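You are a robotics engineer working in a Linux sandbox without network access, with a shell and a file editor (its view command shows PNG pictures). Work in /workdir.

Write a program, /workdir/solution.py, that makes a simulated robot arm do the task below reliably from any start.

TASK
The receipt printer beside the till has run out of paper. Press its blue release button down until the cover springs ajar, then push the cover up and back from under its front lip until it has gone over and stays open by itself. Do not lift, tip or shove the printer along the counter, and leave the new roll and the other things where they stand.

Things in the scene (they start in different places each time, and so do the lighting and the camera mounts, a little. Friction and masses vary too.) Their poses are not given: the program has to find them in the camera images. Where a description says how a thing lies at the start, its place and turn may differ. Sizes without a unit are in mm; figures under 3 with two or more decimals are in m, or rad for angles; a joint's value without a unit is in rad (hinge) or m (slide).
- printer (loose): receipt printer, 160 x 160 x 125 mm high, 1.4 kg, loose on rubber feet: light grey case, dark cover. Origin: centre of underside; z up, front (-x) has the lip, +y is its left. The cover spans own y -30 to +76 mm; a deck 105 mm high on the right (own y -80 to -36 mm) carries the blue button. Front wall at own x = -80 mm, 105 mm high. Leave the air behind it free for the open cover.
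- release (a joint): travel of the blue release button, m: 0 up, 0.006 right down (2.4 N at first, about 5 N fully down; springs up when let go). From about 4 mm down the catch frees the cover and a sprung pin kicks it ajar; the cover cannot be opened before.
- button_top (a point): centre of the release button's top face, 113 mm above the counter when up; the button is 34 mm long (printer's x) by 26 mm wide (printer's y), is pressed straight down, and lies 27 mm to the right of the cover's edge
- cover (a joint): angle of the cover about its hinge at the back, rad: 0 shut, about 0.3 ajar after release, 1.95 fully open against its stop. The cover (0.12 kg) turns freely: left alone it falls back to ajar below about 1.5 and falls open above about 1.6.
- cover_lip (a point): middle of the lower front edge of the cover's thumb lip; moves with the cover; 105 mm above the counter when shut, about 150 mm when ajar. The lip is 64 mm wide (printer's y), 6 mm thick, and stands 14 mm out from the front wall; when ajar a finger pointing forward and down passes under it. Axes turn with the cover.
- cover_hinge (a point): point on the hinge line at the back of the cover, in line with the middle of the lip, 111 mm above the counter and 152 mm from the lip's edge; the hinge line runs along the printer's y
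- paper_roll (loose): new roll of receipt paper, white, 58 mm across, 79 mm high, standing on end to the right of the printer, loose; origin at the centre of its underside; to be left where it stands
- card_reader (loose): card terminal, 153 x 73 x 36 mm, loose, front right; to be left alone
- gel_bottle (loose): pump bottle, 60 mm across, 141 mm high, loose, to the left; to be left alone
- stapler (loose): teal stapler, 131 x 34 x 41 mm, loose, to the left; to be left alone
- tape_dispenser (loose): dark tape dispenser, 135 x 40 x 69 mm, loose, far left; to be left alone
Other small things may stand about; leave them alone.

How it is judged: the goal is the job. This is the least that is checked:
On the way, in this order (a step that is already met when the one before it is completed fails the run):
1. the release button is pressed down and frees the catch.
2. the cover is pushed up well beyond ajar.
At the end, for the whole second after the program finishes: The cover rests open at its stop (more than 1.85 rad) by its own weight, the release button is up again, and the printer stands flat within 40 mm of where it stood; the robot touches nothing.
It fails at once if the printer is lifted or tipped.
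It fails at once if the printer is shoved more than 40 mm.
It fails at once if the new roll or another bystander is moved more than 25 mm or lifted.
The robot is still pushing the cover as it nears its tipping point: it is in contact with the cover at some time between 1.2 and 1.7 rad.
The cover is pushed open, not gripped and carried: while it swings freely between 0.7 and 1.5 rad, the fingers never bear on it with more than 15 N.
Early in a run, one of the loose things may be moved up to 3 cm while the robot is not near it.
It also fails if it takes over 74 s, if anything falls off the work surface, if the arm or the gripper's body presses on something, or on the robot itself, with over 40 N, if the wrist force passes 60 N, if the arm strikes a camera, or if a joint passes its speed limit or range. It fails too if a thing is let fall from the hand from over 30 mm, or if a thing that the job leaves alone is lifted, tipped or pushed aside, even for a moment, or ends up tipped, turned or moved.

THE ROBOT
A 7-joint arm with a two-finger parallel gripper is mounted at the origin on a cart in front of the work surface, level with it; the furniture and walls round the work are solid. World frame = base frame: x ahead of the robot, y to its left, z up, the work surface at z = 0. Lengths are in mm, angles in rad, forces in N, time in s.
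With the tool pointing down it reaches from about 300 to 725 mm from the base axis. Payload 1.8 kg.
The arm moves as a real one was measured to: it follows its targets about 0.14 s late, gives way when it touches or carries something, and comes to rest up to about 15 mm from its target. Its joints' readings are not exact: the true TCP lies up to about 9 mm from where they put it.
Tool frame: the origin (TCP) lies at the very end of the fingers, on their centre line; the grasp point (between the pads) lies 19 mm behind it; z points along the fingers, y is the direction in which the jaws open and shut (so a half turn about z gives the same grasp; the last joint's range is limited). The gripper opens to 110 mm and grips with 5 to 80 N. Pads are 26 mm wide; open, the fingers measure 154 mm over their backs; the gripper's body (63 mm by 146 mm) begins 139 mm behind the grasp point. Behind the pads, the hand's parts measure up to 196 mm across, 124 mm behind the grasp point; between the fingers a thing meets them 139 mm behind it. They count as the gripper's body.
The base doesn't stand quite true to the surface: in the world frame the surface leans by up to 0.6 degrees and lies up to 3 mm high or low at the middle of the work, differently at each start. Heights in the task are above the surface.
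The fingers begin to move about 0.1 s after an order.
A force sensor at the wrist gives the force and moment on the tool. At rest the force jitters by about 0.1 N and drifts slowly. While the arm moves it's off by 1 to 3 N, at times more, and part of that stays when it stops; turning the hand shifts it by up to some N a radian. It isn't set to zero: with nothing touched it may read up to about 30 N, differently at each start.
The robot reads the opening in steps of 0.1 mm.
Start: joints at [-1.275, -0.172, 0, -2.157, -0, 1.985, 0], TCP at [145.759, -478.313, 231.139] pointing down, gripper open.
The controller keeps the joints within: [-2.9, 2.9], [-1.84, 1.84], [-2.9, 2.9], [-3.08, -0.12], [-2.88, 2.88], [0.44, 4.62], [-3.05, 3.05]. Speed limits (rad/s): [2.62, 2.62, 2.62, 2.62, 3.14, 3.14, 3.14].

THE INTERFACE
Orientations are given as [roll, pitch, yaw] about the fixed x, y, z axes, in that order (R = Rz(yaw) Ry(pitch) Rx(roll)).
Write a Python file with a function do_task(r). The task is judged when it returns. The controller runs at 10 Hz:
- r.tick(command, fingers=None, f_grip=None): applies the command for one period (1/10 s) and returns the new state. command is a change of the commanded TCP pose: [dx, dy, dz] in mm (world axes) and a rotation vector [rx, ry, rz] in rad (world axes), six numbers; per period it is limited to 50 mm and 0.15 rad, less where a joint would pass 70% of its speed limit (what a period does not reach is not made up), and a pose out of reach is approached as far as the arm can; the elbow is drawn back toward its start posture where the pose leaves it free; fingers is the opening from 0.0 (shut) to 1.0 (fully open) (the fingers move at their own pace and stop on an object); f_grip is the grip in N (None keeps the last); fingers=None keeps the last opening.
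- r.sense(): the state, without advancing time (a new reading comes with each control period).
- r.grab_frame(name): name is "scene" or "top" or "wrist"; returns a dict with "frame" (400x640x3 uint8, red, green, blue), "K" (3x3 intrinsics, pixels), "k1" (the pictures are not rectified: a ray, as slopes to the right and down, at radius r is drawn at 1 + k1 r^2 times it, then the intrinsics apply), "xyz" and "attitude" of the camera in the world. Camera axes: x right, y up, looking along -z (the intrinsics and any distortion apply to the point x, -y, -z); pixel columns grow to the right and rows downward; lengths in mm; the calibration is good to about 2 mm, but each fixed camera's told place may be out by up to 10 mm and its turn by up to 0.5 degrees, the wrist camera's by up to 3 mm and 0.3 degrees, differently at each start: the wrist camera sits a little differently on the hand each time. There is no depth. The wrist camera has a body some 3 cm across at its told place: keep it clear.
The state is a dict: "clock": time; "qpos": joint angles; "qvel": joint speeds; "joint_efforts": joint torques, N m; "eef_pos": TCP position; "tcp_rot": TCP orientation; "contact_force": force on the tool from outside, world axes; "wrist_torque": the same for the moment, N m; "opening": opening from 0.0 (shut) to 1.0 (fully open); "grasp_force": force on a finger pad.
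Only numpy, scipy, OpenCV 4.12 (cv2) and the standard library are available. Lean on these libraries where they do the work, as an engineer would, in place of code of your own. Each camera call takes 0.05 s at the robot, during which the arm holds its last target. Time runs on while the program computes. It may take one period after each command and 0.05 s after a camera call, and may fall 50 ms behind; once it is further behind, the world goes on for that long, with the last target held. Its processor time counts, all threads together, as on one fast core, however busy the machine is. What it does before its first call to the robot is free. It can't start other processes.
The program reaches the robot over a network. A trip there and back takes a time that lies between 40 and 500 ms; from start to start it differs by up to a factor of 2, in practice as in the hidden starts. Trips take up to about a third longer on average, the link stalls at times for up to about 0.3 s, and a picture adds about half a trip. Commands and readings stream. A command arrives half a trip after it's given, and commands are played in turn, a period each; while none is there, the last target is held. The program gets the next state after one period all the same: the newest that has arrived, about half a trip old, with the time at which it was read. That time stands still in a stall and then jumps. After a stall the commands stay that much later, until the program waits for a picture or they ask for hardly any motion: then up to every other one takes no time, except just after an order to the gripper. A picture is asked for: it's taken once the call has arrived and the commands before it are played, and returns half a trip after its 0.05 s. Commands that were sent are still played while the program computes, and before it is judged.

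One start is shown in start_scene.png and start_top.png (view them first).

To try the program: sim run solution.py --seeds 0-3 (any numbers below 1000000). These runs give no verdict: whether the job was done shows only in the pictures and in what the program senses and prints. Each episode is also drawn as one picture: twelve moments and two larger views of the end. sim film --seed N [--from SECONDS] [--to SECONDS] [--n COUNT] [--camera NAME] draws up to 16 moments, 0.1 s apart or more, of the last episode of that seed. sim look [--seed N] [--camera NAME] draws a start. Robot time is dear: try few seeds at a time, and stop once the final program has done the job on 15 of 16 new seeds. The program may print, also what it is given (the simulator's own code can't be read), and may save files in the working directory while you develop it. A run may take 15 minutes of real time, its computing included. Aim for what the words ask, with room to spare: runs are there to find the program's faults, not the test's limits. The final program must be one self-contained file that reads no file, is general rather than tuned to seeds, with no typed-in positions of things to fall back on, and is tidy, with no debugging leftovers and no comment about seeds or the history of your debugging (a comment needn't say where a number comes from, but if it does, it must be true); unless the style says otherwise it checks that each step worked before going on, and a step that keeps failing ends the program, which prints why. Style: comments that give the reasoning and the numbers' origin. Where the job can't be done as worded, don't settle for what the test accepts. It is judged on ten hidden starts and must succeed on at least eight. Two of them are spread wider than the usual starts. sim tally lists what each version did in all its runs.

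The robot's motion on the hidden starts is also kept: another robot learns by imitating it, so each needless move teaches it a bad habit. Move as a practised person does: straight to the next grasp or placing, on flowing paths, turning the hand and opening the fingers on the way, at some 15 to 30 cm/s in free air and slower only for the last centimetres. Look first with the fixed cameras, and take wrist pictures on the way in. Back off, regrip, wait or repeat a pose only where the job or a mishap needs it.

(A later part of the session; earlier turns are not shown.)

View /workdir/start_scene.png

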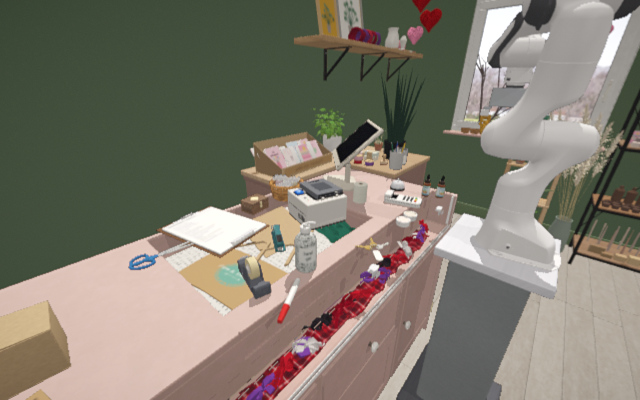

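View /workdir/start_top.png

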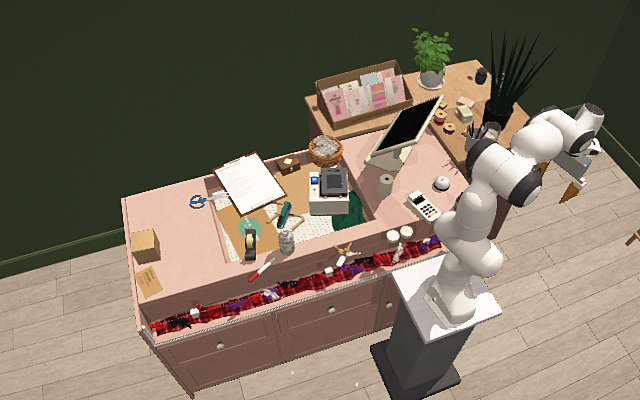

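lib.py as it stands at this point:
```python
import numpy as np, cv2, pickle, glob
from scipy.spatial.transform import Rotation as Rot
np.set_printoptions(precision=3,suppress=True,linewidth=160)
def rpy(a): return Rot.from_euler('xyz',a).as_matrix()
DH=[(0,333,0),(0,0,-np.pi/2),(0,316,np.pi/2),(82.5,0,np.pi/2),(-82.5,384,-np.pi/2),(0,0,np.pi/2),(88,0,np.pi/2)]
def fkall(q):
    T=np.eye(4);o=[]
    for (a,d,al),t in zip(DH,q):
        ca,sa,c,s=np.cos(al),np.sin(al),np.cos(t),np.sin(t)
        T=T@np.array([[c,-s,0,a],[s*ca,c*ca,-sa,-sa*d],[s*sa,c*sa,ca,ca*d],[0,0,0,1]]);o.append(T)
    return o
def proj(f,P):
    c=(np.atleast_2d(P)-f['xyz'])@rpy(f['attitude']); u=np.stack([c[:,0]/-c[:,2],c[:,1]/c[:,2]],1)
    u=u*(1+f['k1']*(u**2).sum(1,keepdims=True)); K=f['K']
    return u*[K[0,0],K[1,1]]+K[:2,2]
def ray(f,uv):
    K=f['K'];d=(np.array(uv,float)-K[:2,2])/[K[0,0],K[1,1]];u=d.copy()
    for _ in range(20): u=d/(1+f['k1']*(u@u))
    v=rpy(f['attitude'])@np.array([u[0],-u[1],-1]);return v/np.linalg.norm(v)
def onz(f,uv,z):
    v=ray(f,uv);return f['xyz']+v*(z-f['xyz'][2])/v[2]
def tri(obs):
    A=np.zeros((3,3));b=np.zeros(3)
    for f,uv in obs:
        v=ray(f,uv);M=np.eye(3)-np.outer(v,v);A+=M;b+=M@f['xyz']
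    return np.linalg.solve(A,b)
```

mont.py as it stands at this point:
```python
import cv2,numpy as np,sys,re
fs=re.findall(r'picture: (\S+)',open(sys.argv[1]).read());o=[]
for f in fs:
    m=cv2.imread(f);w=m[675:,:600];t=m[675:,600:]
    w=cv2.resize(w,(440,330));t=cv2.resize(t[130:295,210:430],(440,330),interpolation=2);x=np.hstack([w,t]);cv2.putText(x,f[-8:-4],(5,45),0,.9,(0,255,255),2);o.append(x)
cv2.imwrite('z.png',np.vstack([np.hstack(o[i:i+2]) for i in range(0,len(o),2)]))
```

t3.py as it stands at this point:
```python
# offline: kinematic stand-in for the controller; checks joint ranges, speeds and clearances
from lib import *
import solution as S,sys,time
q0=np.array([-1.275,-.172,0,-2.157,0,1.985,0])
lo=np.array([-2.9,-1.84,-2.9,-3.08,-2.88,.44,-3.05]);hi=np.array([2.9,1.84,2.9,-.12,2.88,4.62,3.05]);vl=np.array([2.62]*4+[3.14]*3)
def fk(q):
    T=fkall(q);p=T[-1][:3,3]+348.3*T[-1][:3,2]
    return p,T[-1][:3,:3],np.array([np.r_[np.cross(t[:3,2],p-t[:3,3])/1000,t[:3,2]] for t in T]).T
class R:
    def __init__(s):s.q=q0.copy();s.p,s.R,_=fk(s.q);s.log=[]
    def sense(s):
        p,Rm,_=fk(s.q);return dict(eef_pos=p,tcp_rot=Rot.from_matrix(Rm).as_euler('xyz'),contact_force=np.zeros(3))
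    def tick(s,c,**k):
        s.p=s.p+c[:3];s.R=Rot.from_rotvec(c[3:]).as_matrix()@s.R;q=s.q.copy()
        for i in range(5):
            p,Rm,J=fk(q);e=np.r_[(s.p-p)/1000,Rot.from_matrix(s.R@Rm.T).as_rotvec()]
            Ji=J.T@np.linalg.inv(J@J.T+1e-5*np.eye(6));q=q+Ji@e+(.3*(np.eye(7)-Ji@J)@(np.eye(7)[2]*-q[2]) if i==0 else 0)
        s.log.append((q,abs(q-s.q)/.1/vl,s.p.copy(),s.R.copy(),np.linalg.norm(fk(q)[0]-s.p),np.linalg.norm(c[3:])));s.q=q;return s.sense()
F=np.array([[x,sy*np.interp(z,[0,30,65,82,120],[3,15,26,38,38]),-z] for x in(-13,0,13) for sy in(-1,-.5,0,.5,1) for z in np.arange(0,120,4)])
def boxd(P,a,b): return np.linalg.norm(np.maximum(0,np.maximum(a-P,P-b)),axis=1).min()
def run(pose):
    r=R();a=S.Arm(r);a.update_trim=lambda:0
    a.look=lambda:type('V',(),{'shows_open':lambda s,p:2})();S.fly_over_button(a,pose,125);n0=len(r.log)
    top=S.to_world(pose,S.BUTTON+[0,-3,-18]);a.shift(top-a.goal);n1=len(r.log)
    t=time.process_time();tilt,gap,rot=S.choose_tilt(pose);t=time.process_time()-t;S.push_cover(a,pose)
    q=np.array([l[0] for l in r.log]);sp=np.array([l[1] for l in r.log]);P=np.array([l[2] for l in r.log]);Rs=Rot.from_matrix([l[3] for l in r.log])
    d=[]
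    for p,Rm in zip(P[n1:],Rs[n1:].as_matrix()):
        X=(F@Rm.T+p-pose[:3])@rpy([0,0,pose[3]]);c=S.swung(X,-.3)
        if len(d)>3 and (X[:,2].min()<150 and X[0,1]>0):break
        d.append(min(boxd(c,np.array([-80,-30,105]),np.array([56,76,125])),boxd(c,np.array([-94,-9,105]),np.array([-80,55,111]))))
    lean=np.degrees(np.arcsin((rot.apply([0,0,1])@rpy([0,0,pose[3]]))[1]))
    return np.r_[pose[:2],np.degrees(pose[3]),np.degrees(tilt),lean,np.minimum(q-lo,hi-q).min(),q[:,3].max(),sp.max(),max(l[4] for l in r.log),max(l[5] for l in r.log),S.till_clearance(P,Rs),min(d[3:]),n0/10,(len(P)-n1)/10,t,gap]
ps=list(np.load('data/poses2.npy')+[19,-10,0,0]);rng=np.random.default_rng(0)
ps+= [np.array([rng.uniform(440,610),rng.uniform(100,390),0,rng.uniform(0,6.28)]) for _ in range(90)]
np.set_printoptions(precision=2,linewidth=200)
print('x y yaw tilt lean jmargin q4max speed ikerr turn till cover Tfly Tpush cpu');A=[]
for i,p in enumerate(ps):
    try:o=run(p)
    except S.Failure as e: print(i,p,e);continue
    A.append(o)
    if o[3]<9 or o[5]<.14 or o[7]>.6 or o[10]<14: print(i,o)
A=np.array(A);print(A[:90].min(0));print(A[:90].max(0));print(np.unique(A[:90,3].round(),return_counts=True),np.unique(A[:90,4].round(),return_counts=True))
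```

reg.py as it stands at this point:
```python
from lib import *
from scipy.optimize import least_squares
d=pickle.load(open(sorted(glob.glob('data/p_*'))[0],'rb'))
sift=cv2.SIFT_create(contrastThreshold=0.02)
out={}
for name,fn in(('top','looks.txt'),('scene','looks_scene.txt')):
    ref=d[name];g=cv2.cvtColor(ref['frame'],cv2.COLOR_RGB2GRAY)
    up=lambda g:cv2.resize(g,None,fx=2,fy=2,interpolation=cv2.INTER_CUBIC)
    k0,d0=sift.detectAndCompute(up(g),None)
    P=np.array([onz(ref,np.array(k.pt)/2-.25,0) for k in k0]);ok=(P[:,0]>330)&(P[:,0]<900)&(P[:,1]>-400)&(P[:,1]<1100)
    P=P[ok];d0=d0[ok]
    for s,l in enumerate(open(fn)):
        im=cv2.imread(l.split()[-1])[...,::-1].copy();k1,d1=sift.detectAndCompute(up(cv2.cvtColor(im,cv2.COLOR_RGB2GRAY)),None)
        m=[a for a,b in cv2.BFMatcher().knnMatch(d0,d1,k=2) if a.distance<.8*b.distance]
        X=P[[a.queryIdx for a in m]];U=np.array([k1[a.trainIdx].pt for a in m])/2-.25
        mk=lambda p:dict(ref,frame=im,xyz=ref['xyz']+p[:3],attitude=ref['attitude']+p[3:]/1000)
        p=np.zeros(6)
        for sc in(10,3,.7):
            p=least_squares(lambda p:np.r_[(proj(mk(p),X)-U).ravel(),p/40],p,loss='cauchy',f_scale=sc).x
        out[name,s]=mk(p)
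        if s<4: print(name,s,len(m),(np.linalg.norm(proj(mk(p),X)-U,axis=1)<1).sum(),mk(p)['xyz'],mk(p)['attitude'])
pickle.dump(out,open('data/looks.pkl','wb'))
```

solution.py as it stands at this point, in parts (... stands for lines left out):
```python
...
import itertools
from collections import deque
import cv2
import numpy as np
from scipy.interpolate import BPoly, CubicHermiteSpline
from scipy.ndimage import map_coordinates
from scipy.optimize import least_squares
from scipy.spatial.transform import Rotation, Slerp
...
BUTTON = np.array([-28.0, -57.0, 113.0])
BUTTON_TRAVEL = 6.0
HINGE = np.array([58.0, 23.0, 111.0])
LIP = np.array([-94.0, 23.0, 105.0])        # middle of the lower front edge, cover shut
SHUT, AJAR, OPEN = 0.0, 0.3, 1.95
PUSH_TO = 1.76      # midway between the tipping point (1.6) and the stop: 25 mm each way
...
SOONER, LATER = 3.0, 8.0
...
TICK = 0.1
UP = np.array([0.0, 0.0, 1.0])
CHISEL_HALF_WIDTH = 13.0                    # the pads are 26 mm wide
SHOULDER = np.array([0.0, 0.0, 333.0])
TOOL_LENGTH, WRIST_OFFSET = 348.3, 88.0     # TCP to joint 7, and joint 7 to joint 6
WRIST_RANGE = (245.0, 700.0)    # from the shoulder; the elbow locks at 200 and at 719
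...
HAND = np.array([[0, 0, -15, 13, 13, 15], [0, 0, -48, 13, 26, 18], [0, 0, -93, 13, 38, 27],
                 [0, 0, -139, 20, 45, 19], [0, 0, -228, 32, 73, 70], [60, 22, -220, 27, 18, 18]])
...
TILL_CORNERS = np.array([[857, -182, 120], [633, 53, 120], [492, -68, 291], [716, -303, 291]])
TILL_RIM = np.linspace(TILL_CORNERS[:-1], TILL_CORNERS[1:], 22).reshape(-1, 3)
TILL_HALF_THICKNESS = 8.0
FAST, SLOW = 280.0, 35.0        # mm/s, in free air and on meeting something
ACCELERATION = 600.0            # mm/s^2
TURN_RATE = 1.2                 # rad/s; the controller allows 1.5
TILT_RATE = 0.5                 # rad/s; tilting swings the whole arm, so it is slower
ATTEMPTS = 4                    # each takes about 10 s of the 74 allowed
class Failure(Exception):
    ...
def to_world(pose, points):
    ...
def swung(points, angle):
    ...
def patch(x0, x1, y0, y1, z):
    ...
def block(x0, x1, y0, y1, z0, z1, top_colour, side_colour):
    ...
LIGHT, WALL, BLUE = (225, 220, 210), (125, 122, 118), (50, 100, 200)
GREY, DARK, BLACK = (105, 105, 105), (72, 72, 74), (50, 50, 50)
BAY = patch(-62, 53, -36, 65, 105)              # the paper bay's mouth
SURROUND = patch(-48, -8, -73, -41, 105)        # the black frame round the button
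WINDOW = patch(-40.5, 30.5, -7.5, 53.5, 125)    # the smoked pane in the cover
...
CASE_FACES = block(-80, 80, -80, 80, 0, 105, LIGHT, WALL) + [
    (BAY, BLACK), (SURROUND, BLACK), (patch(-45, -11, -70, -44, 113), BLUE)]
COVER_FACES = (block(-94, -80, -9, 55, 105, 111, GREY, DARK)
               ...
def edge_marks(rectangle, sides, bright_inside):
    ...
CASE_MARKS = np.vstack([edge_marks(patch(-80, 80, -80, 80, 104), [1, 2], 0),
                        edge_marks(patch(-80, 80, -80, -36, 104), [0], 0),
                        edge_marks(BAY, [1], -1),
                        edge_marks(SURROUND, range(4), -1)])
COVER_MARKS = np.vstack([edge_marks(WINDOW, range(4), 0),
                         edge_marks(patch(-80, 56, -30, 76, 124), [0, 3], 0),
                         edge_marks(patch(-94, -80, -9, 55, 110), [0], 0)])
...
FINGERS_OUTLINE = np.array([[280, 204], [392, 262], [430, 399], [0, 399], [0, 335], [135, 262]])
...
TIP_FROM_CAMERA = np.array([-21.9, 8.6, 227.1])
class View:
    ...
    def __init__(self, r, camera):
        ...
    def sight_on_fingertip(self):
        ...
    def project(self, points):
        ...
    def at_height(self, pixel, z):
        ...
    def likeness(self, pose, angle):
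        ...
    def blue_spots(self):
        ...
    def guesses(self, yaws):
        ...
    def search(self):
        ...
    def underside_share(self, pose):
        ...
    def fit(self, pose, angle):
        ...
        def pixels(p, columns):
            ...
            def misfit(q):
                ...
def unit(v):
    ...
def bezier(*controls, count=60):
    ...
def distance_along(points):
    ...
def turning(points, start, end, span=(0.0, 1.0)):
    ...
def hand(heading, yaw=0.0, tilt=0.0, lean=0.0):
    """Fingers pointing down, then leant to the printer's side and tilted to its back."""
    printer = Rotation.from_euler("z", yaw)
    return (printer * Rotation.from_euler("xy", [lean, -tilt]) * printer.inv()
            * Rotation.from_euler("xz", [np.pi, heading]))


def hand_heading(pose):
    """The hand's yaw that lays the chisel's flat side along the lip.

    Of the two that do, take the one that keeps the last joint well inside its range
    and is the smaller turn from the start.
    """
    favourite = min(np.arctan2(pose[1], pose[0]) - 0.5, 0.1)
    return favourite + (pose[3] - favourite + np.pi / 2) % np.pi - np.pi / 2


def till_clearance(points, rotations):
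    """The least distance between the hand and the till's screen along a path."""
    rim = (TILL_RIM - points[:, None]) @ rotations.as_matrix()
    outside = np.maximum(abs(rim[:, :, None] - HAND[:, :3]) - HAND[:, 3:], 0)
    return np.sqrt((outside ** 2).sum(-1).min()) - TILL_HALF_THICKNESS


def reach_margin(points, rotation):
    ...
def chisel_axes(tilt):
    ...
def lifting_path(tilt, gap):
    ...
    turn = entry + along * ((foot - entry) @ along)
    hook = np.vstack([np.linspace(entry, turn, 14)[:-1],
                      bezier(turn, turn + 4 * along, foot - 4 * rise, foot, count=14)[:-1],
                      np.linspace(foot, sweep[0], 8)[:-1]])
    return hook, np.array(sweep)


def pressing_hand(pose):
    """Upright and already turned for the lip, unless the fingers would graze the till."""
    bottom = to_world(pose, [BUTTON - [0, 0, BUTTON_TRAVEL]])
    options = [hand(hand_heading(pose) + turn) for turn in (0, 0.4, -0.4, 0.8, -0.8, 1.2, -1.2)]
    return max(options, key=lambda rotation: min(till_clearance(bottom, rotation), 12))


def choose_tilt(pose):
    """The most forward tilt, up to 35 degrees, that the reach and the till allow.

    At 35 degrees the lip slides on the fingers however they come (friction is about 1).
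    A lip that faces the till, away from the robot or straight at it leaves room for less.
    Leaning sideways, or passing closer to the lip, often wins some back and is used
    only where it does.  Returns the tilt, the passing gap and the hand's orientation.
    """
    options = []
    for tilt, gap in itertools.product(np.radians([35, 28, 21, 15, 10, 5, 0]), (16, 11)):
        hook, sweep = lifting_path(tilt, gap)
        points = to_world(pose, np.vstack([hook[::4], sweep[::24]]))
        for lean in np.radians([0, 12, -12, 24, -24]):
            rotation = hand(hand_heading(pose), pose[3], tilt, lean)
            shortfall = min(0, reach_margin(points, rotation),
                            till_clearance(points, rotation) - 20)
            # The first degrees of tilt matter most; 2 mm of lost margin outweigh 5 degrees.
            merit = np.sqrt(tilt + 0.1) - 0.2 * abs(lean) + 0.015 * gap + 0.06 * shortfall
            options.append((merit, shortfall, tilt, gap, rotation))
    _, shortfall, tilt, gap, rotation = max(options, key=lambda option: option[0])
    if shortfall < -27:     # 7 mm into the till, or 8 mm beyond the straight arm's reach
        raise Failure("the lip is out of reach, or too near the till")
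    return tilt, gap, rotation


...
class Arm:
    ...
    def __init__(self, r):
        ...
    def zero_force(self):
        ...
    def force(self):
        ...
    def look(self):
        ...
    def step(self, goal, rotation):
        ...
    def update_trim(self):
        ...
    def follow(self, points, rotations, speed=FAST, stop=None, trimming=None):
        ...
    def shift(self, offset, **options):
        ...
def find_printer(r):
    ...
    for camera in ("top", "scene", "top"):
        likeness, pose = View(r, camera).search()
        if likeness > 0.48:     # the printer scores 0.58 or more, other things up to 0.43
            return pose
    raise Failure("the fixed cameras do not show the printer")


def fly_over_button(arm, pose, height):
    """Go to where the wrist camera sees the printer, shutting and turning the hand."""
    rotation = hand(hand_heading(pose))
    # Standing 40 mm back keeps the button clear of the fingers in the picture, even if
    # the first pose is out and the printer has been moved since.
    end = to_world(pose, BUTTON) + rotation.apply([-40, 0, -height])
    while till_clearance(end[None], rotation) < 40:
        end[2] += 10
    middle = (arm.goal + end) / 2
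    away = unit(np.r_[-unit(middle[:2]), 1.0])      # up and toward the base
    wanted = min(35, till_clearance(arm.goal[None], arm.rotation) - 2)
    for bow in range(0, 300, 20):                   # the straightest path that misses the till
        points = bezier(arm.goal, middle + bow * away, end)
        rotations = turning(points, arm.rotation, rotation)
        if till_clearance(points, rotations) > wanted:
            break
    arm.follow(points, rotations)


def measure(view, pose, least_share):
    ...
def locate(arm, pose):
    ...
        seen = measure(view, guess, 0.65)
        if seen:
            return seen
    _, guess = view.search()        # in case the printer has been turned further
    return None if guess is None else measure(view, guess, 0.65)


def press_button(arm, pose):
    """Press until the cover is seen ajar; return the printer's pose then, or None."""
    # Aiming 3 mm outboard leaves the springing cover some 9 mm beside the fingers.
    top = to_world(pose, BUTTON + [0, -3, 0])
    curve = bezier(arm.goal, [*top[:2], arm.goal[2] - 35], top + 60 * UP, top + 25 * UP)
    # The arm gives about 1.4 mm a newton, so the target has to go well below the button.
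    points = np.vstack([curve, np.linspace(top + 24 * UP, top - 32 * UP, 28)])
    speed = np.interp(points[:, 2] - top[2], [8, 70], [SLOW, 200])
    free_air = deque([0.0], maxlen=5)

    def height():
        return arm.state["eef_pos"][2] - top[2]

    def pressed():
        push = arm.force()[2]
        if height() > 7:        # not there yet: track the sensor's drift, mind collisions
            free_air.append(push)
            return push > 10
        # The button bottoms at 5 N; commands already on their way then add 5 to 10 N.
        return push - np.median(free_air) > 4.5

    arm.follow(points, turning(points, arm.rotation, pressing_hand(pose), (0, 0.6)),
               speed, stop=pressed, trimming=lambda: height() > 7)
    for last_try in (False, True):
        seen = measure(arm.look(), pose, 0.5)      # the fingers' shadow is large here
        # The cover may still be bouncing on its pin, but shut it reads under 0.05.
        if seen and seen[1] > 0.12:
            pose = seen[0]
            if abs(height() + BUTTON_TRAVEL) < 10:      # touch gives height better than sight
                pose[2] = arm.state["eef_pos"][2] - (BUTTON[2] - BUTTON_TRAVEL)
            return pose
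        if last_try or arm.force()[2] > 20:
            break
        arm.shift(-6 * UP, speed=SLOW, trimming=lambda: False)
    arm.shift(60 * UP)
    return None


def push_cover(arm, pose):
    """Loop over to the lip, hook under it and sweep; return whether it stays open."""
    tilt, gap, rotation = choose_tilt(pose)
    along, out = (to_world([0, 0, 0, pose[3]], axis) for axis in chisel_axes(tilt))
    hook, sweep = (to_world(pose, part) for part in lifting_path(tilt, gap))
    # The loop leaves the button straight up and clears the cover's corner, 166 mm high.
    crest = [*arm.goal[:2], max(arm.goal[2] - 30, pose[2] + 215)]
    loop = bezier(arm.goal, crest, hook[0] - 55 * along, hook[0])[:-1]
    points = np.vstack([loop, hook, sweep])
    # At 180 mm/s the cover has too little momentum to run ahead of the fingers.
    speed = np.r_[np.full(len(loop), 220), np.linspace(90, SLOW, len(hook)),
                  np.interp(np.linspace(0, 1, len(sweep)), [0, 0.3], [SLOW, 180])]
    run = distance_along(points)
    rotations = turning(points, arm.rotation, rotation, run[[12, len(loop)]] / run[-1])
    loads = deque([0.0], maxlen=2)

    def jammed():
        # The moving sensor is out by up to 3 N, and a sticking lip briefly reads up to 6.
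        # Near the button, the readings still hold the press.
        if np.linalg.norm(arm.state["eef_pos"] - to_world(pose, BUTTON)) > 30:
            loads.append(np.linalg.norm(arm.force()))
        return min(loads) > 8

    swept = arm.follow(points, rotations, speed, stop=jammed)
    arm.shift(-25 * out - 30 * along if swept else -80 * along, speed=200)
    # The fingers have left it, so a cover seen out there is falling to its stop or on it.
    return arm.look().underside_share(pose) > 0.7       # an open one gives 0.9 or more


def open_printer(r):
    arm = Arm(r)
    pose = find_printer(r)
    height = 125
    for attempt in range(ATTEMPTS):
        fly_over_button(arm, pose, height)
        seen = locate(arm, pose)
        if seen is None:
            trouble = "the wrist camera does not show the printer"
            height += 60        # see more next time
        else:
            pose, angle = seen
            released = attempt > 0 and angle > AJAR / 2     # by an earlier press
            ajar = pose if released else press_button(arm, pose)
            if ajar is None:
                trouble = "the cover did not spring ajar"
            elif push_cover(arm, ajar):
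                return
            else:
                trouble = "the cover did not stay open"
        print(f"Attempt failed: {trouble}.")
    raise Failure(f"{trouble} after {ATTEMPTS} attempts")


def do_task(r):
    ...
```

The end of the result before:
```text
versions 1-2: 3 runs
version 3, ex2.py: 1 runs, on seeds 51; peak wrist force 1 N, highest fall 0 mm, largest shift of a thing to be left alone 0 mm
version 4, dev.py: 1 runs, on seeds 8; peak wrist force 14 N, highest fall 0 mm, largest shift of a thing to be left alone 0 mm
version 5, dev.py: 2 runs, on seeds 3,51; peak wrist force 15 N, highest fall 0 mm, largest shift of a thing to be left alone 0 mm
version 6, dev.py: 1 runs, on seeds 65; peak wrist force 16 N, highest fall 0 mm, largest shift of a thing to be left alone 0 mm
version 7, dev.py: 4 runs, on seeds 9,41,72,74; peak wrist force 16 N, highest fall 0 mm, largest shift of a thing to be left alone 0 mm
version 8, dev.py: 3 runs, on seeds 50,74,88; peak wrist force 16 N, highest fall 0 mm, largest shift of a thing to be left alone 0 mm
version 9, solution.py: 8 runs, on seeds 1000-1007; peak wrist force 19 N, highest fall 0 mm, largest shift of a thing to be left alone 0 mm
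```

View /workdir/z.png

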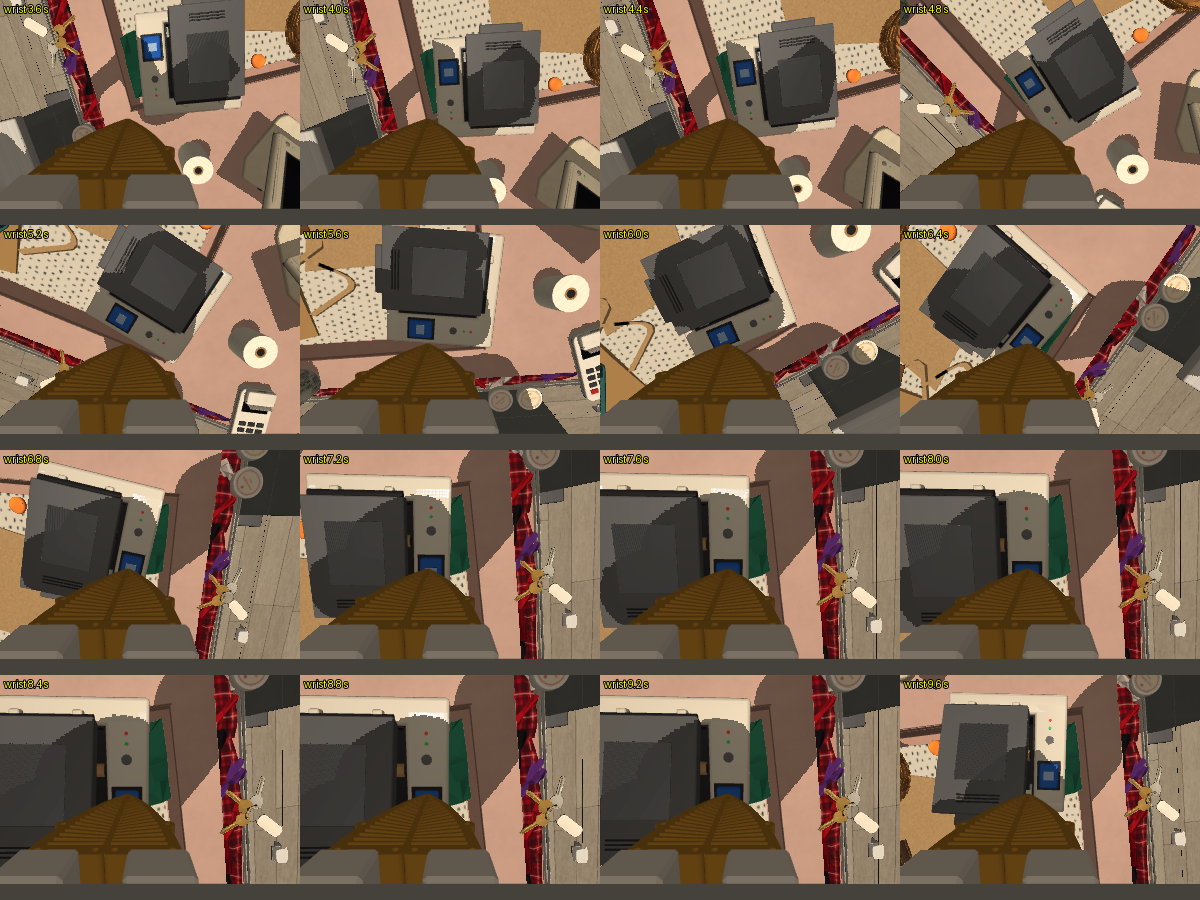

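```bash
cd /workdir; python3 - <<'E'
s=open('solution.py').read()
def rep(a,b):
    global s
    assert s.count(a)==1,(a,s.count(a));s=s.replace(a,b)
i=s.index("def hand_heading");j=s.index("def till_clearance")
s=s[:i]+'''def hand_heading(pose, near):
    """Of the two hand yaws that lay the chisel's flat side along the lip, the nearer one."""
    return near + (pose[3] - near + np.pi / 2) % np.pi - np.pi / 2


'''+s[j:]
rep("def pressing_hand(pose):","def pressing_hand(pose, heading):");rep("hand(hand_heading(pose) + turn)","hand(heading + turn)")
rep("def choose_tilt(pose):","def choose_tilt(pose, heading):");rep("hand(hand_heading(pose), pose[3]","hand(heading, pose[3]")
rep("def fly_over_button(arm, pose, height):","def fly_over_button(arm, pose, heading, height):");rep("hand(hand_heading(pose))","hand(heading)")
rep("def press_button(arm, pose):","def press_button(arm, pose, heading):");rep("pressing_hand(pose), (0","pressing_hand(pose, heading), (0")
rep("def push_cover(arm, pose):","def push_cover(arm, pose, heading):");rep("= choose_tilt(pose)","= choose_tilt(pose, heading)")
rep('''    height = 125
''','''    # The last joint is at mid-range when the hand heads away from the base.  Favouring a
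    # heading to the right of that shortens the turn from the start to under a half turn.
    heading = hand_heading(pose, min(np.arctan2(pose[1], pose[0]) - 0.5, 0.1))
    height = 125
''')
rep("fly_over_button(arm, pose, height)\n","fly_over_button(arm, pose, heading, height)\n")
rep("            pose, angle = seen\n","            pose, angle = seen\n            heading = hand_heading(pose, heading)           # refined, but never flipped\n")
rep("else press_button(arm, pose)","else press_button(arm, pose, heading)");rep("push_cover(arm, ajar)","push_cover(arm, ajar, heading)")
open('solution.py','w').write(s)
t=open('t3.py').read()
t=t.replace("S.fly_over_button(a,pose,125)","h=S.hand_heading(pose,min(np.arctan2(pose[1],pose[0])-.5,.1));S.fly_over_button(a,pose,h,125)").replace("choose_tilt(pose)","choose_tilt(pose,h)").replace("push_cover(a,pose)","push_cover(a,pose,h)").replace("'shows_open'","'underside_share'")
open('t3.py','w').write(t)
E
OMP_NUM_THREADS=1 python3 t3.py | tail -3; cp data/looks.pkl data/looks90.pkl; sed "s/looks.txt/l1.txt/; s/looks_scene.txt/l2.txt/; s#data/looks.pkl#data/l3005.pkl#" reg.py > reg2.py; sim look --seed 3005 --camera top > l1.txt; sim look --seed 3005 --camera scene > l2.txt; python3 reg2.py; python3 -c "
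from lib import *
L=pickle.load(open('data/l3005.pkl','rb'))
cv2.imwrite('z.png',np.hstack([cv2.resize(L['top',0]['frame'][170:270,260:360,::-1],None,fx=9,fy=9,interpolation=2),cv2.resize(L['scene',0]['frame'][180:280,260:360,::-1],None,fx=9,fy=9,interpolation=2)]))"
```

View /workdir/z.png

```text
[451.04  91.67   0.     5.   -24.     0.15  -2.16   0.24   0.     0.04  -4.28   8.33   2.7    5.1    0.04  11.  ]
[607.13 365.93 354.    35.    24.     0.63  -0.8    0.72   0.     0.12 164.3   13.93   3.9    5.5    0.06  16.  ]
(array([ 5., 10., 15., 21., 28., 35.]), array([ 1,  8,  9,  7,  6, 59])) (array([-24., -12.,  -0.,  12.,  24.]), array([ 5, 13, 43, 18, 11]))
top 0 285 146 [-584.47   699.435 1594.754] [ 0.637 -0.012 -1.885]
scene 0 198 86 [-25.027 946.706 480.34 ] [ 1.124  0.022 -2.444]
```

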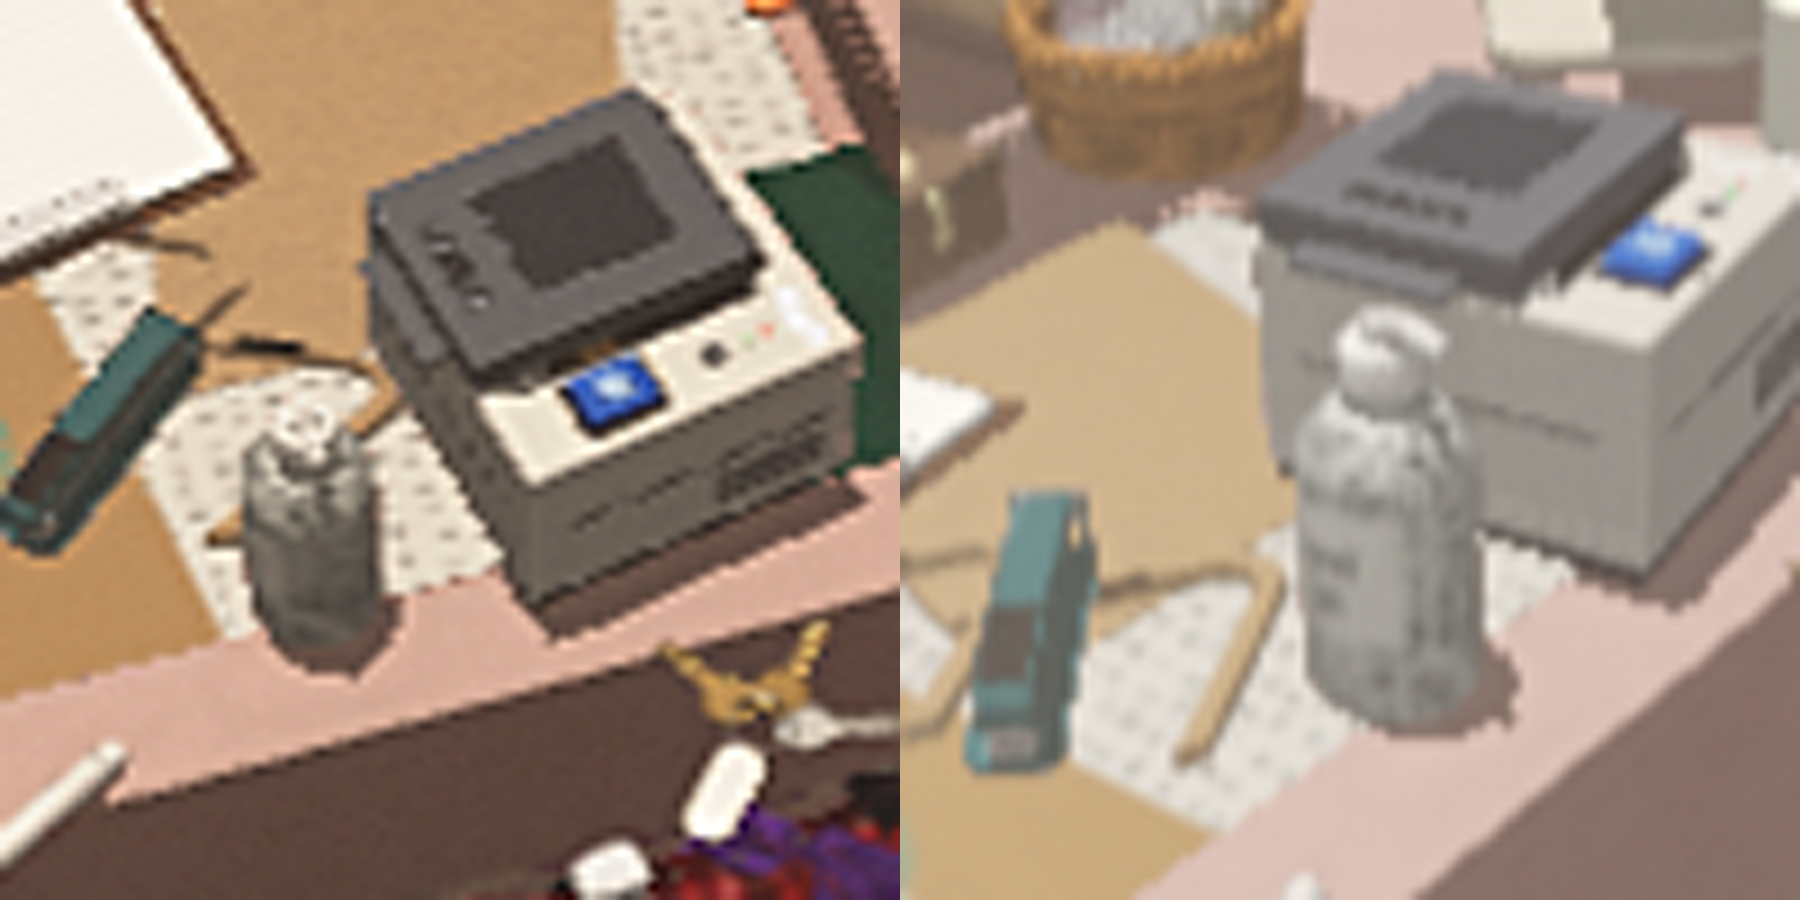

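```bash
cd /workdir; python3 -c "
from lib import *
import solution as S
class R:
    def __init__(s,f):s.f=f
    def grab_frame(s,n):return s.f
L=pickle.load(open('data/l3005.pkl','rb'));T=L['top',0];C=L['scene',0]
sc,p=S.View(R(T),'top').search()
b=onz(T,(260+305/9-.44,170+415/9-.44),137);print(p,(b-p[:3])@rpy([0,0,p[3]]))
for t in (35,15):
    h,s=S.lifting_path(np.radians(t),16);al,out=S.chisel_axes(np.radians(t));o=h-13*out;o=o-al*((141-o[:,2])/-al[2])[:,None];print(t,o[:,0].min())
"
```

```text
[447.274 327.479  -0.      4.922] [-151.991  -18.942  137.   ]
35 -133.82395691617856
15 -130.00420387204286
```

```bash
cd /workdir; awk 'length>100' solution.py; sim run solution.py --seeds 3011 | grep -v drawn; sim run solution.py --seeds 4000-4007 > run5.txt; grep -v drawn run5.txt | grep -v printed | sed 's/peaks.*: {/{/' | paste - - -; python3 mont.py run5.txt
```

View /workdir/z.png

```text
seed 3011: ran (13.48 s, 0.06 s of it while the program computed)
  peaks (forces smoothed over 0.04 s; joint_speed as a share of its limit): {'wrist_N': 12.61, 'joint_speed': 0.26}
  printed:
    The printer's cover stands open.
1 run
seed 4000: ran (12.96 s, 0.12 s of it while the program computed)	  {'wrist_N': 10.94, 'joint_speed': 0.33}	    The printer's cover stands open.
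seed 4001: ran (13.56 s, 0.13 s of it while the program computed)	  {'wrist_N': 16.75, 'joint_speed': 0.31}	    The printer's cover stands open.
seed 4002: ran (13.3 s, 0.06 s of it while the program computed)	  {'wrist_N': 16.6, 'joint_speed': 0.3}	    The printer's cover stands open.
seed 4003: ran (13.49 s, 0.12 s of it while the program computed)	  {'wrist_N': 14.13, 'joint_speed': 0.29}	    The printer's cover stands open.
seed 4004: ran (14.22 s, 0.11 s of it while the program computed)	  {'wrist_N': 14.67, 'joint_speed': 0.32}	    The printer's cover stands open.
seed 4005: ran (13.61 s, 0.19 s of it while the program computed)	  {'wrist_N': 13.75, 'joint_speed': 0.24}	    The printer's cover stands open.
seed 4006: ran (13.91 s, 0.12 s of it while the program computed)	  {'wrist_N': 21.32, 'joint_speed': 0.25}	    The printer's cover stands open.
seed 4007: ran (14.22 s, 0.11 s of it while the program computed)	  {'wrist_N': 17.12, 'joint_speed': 0.29}	    The printer's cover stands open.
8 run
```

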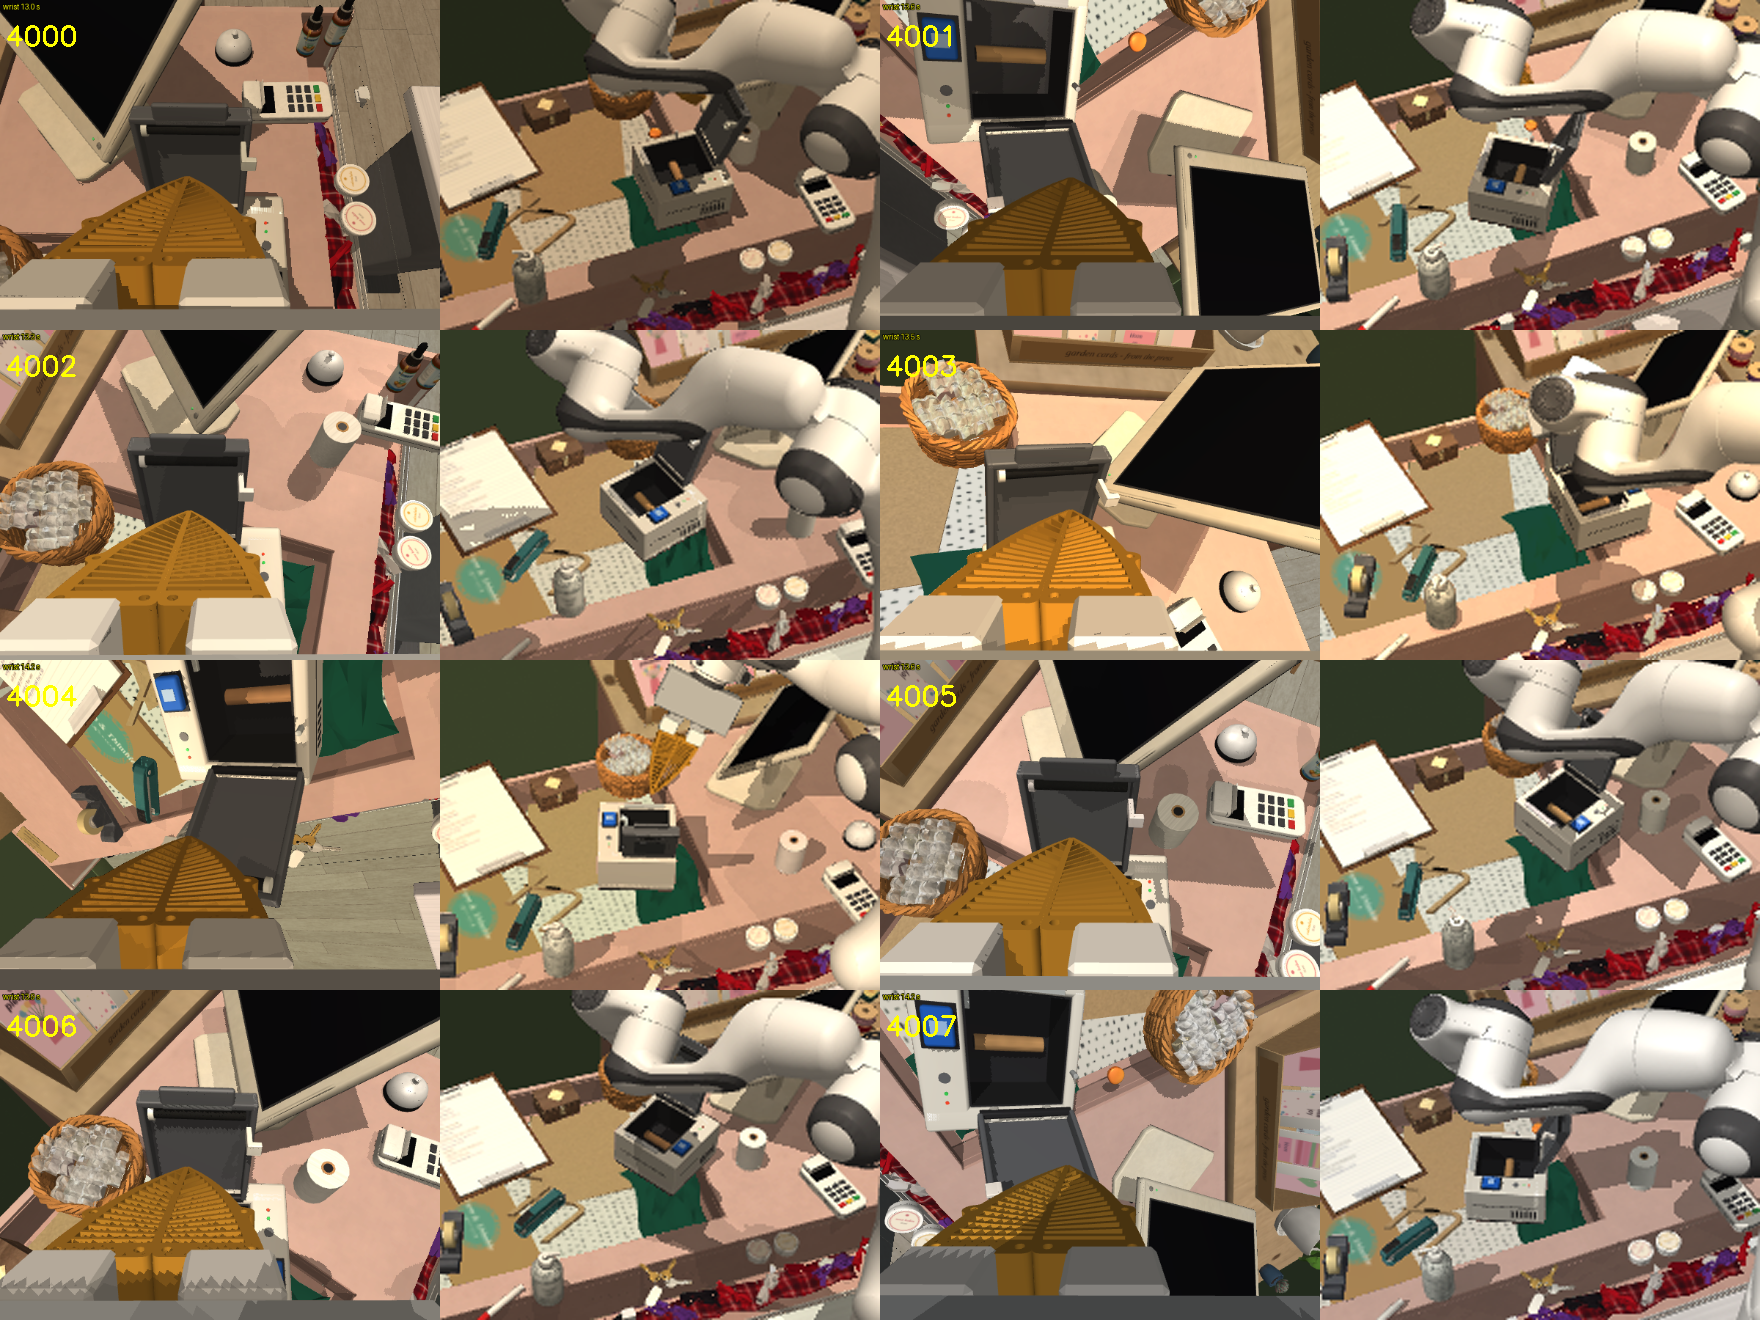

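```bash
cd /workdir; sim run solution.py --seeds 4008-4015 > run6.txt; grep -v drawn run6.txt | grep -v printed | sed 's/peaks.*: {/{/' | paste - - -; python3 mont.py run6.txt; sim tally | tail -2; tail -42 solution.py
```

View /workdir/z.png

```text
seed 4008: ran (13.62 s, 0.07 s of it while the program computed)	  {'wrist_N': 14.68, 'joint_speed': 0.33}	    The printer's cover stands open.
seed 4009: ran (13.5 s, 0.12 s of it while the program computed)	  {'wrist_N': 15.71, 'joint_speed': 0.24}	    The printer's cover stands open.
seed 4010: ran (13.79 s, 0.17 s of it while the program computed)	  {'wrist_N': 14.89, 'joint_speed': 0.23}	    The printer's cover stands open.
seed 4011: ran (13.2 s, 0.14 s of it while the program computed)	  {'wrist_N': 13.88, 'joint_speed': 0.52}	    The printer's cover stands open.
seed 4012: ran (14.31 s, 0.17 s of it while the program computed)	  {'wrist_N': 9.58, 'joint_speed': 0.43}	    The printer's cover stands open.
seed 4013: ran (14.32 s, 0.12 s of it while the program computed)	  {'wrist_N': 13.97, 'joint_speed': 0.54}	    The printer's cover stands open.
seed 4014: ran (13.53 s, 0.18 s of it while the program computed)	  {'wrist_N': 15.09, 'joint_speed': 0.32}	    The printer's cover stands open.
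seed 4015: ran (2.3 s, 0.08 s of it while the program computed)	  {'wrist_N': 0.04, 'joint_speed': 0.0}	    Stopped: the fixed cameras do not show the printer.
8 run		
version 14, solution.py: 16 runs, on seeds 3000-3015; peak wrist force 20 N, highest fall 0 mm, largest shift of a thing to be left alone 0 mm
version 15, solution.py as it stands: 17 runs, on seeds 3011,4000-4015; peak wrist force 21 N, highest fall 0 mm, largest shift of a thing to be left alone 0 mm
        return min(loads) > 8

    swept = arm.follow(points, rotations, speed, stop=jammed)
    arm.shift(-25 * out - 30 * along if swept else -80 * along, speed=200)
    # The fingers have left it, so a cover seen out there is falling to its stop or on it.
    return arm.look().underside_share(pose) > 0.7       # an open one gives 0.9 or more


def open_printer(r):
    arm = Arm(r)
    pose = find_printer(r)
    # The last joint is at mid-range when the hand heads away from the base.  Favouring a
    # heading to the right of that shortens the turn from the start to under a half turn.
    heading = hand_heading(pose, min(np.arctan2(pose[1], pose[0]) - 0.5, 0.1))
    height = 125
    for attempt in range(ATTEMPTS):
        fly_over_button(arm, pose, heading, height)
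        seen = locate(arm, pose)
        if seen is None:
            trouble = "the wrist camera does not show the printer"
            height += 60        # see more next time
        else:
            pose, angle = seen
            heading = hand_heading(pose, heading)           # refined, but never flipped
            released = attempt > 0 and angle > AJAR / 2     # by an earlier press
            ajar = pose if released else press_button(arm, pose, heading)
            if ajar is None:
                trouble = "the cover did not spring ajar"
            elif push_cover(arm, ajar, heading):
                return
            else:
                trouble = "the cover did not stay open"
        print(f"Attempt failed: {trouble}.")
    raise Failure(f"{trouble} after {ATTEMPTS} attempts")


def do_task(r):
    try:
        open_printer(r)
        print("The printer's cover stands open.")
    except Failure as why:
        print(f"Stopped: {why}.")
Traceback (most recent call last):
  File "/workdir/mont.py", line 6, in <module>
    cv2.imwrite('z.png',np.vstack([np.hstack(o[i:i+2]) for i in range(0,len(o),2)]))
                        ~~~~~~~~~^^^^^^^^^^^^^^^^^^^^^^^^^^^^^^^^^^^^^^^^^^^^^^^^^^
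ValueError: all the input array dimensions except for the concatenation axis must match exactly, but along dimension 1, the array at index 0 has size 1760 and the array at index 3 has size 880
```

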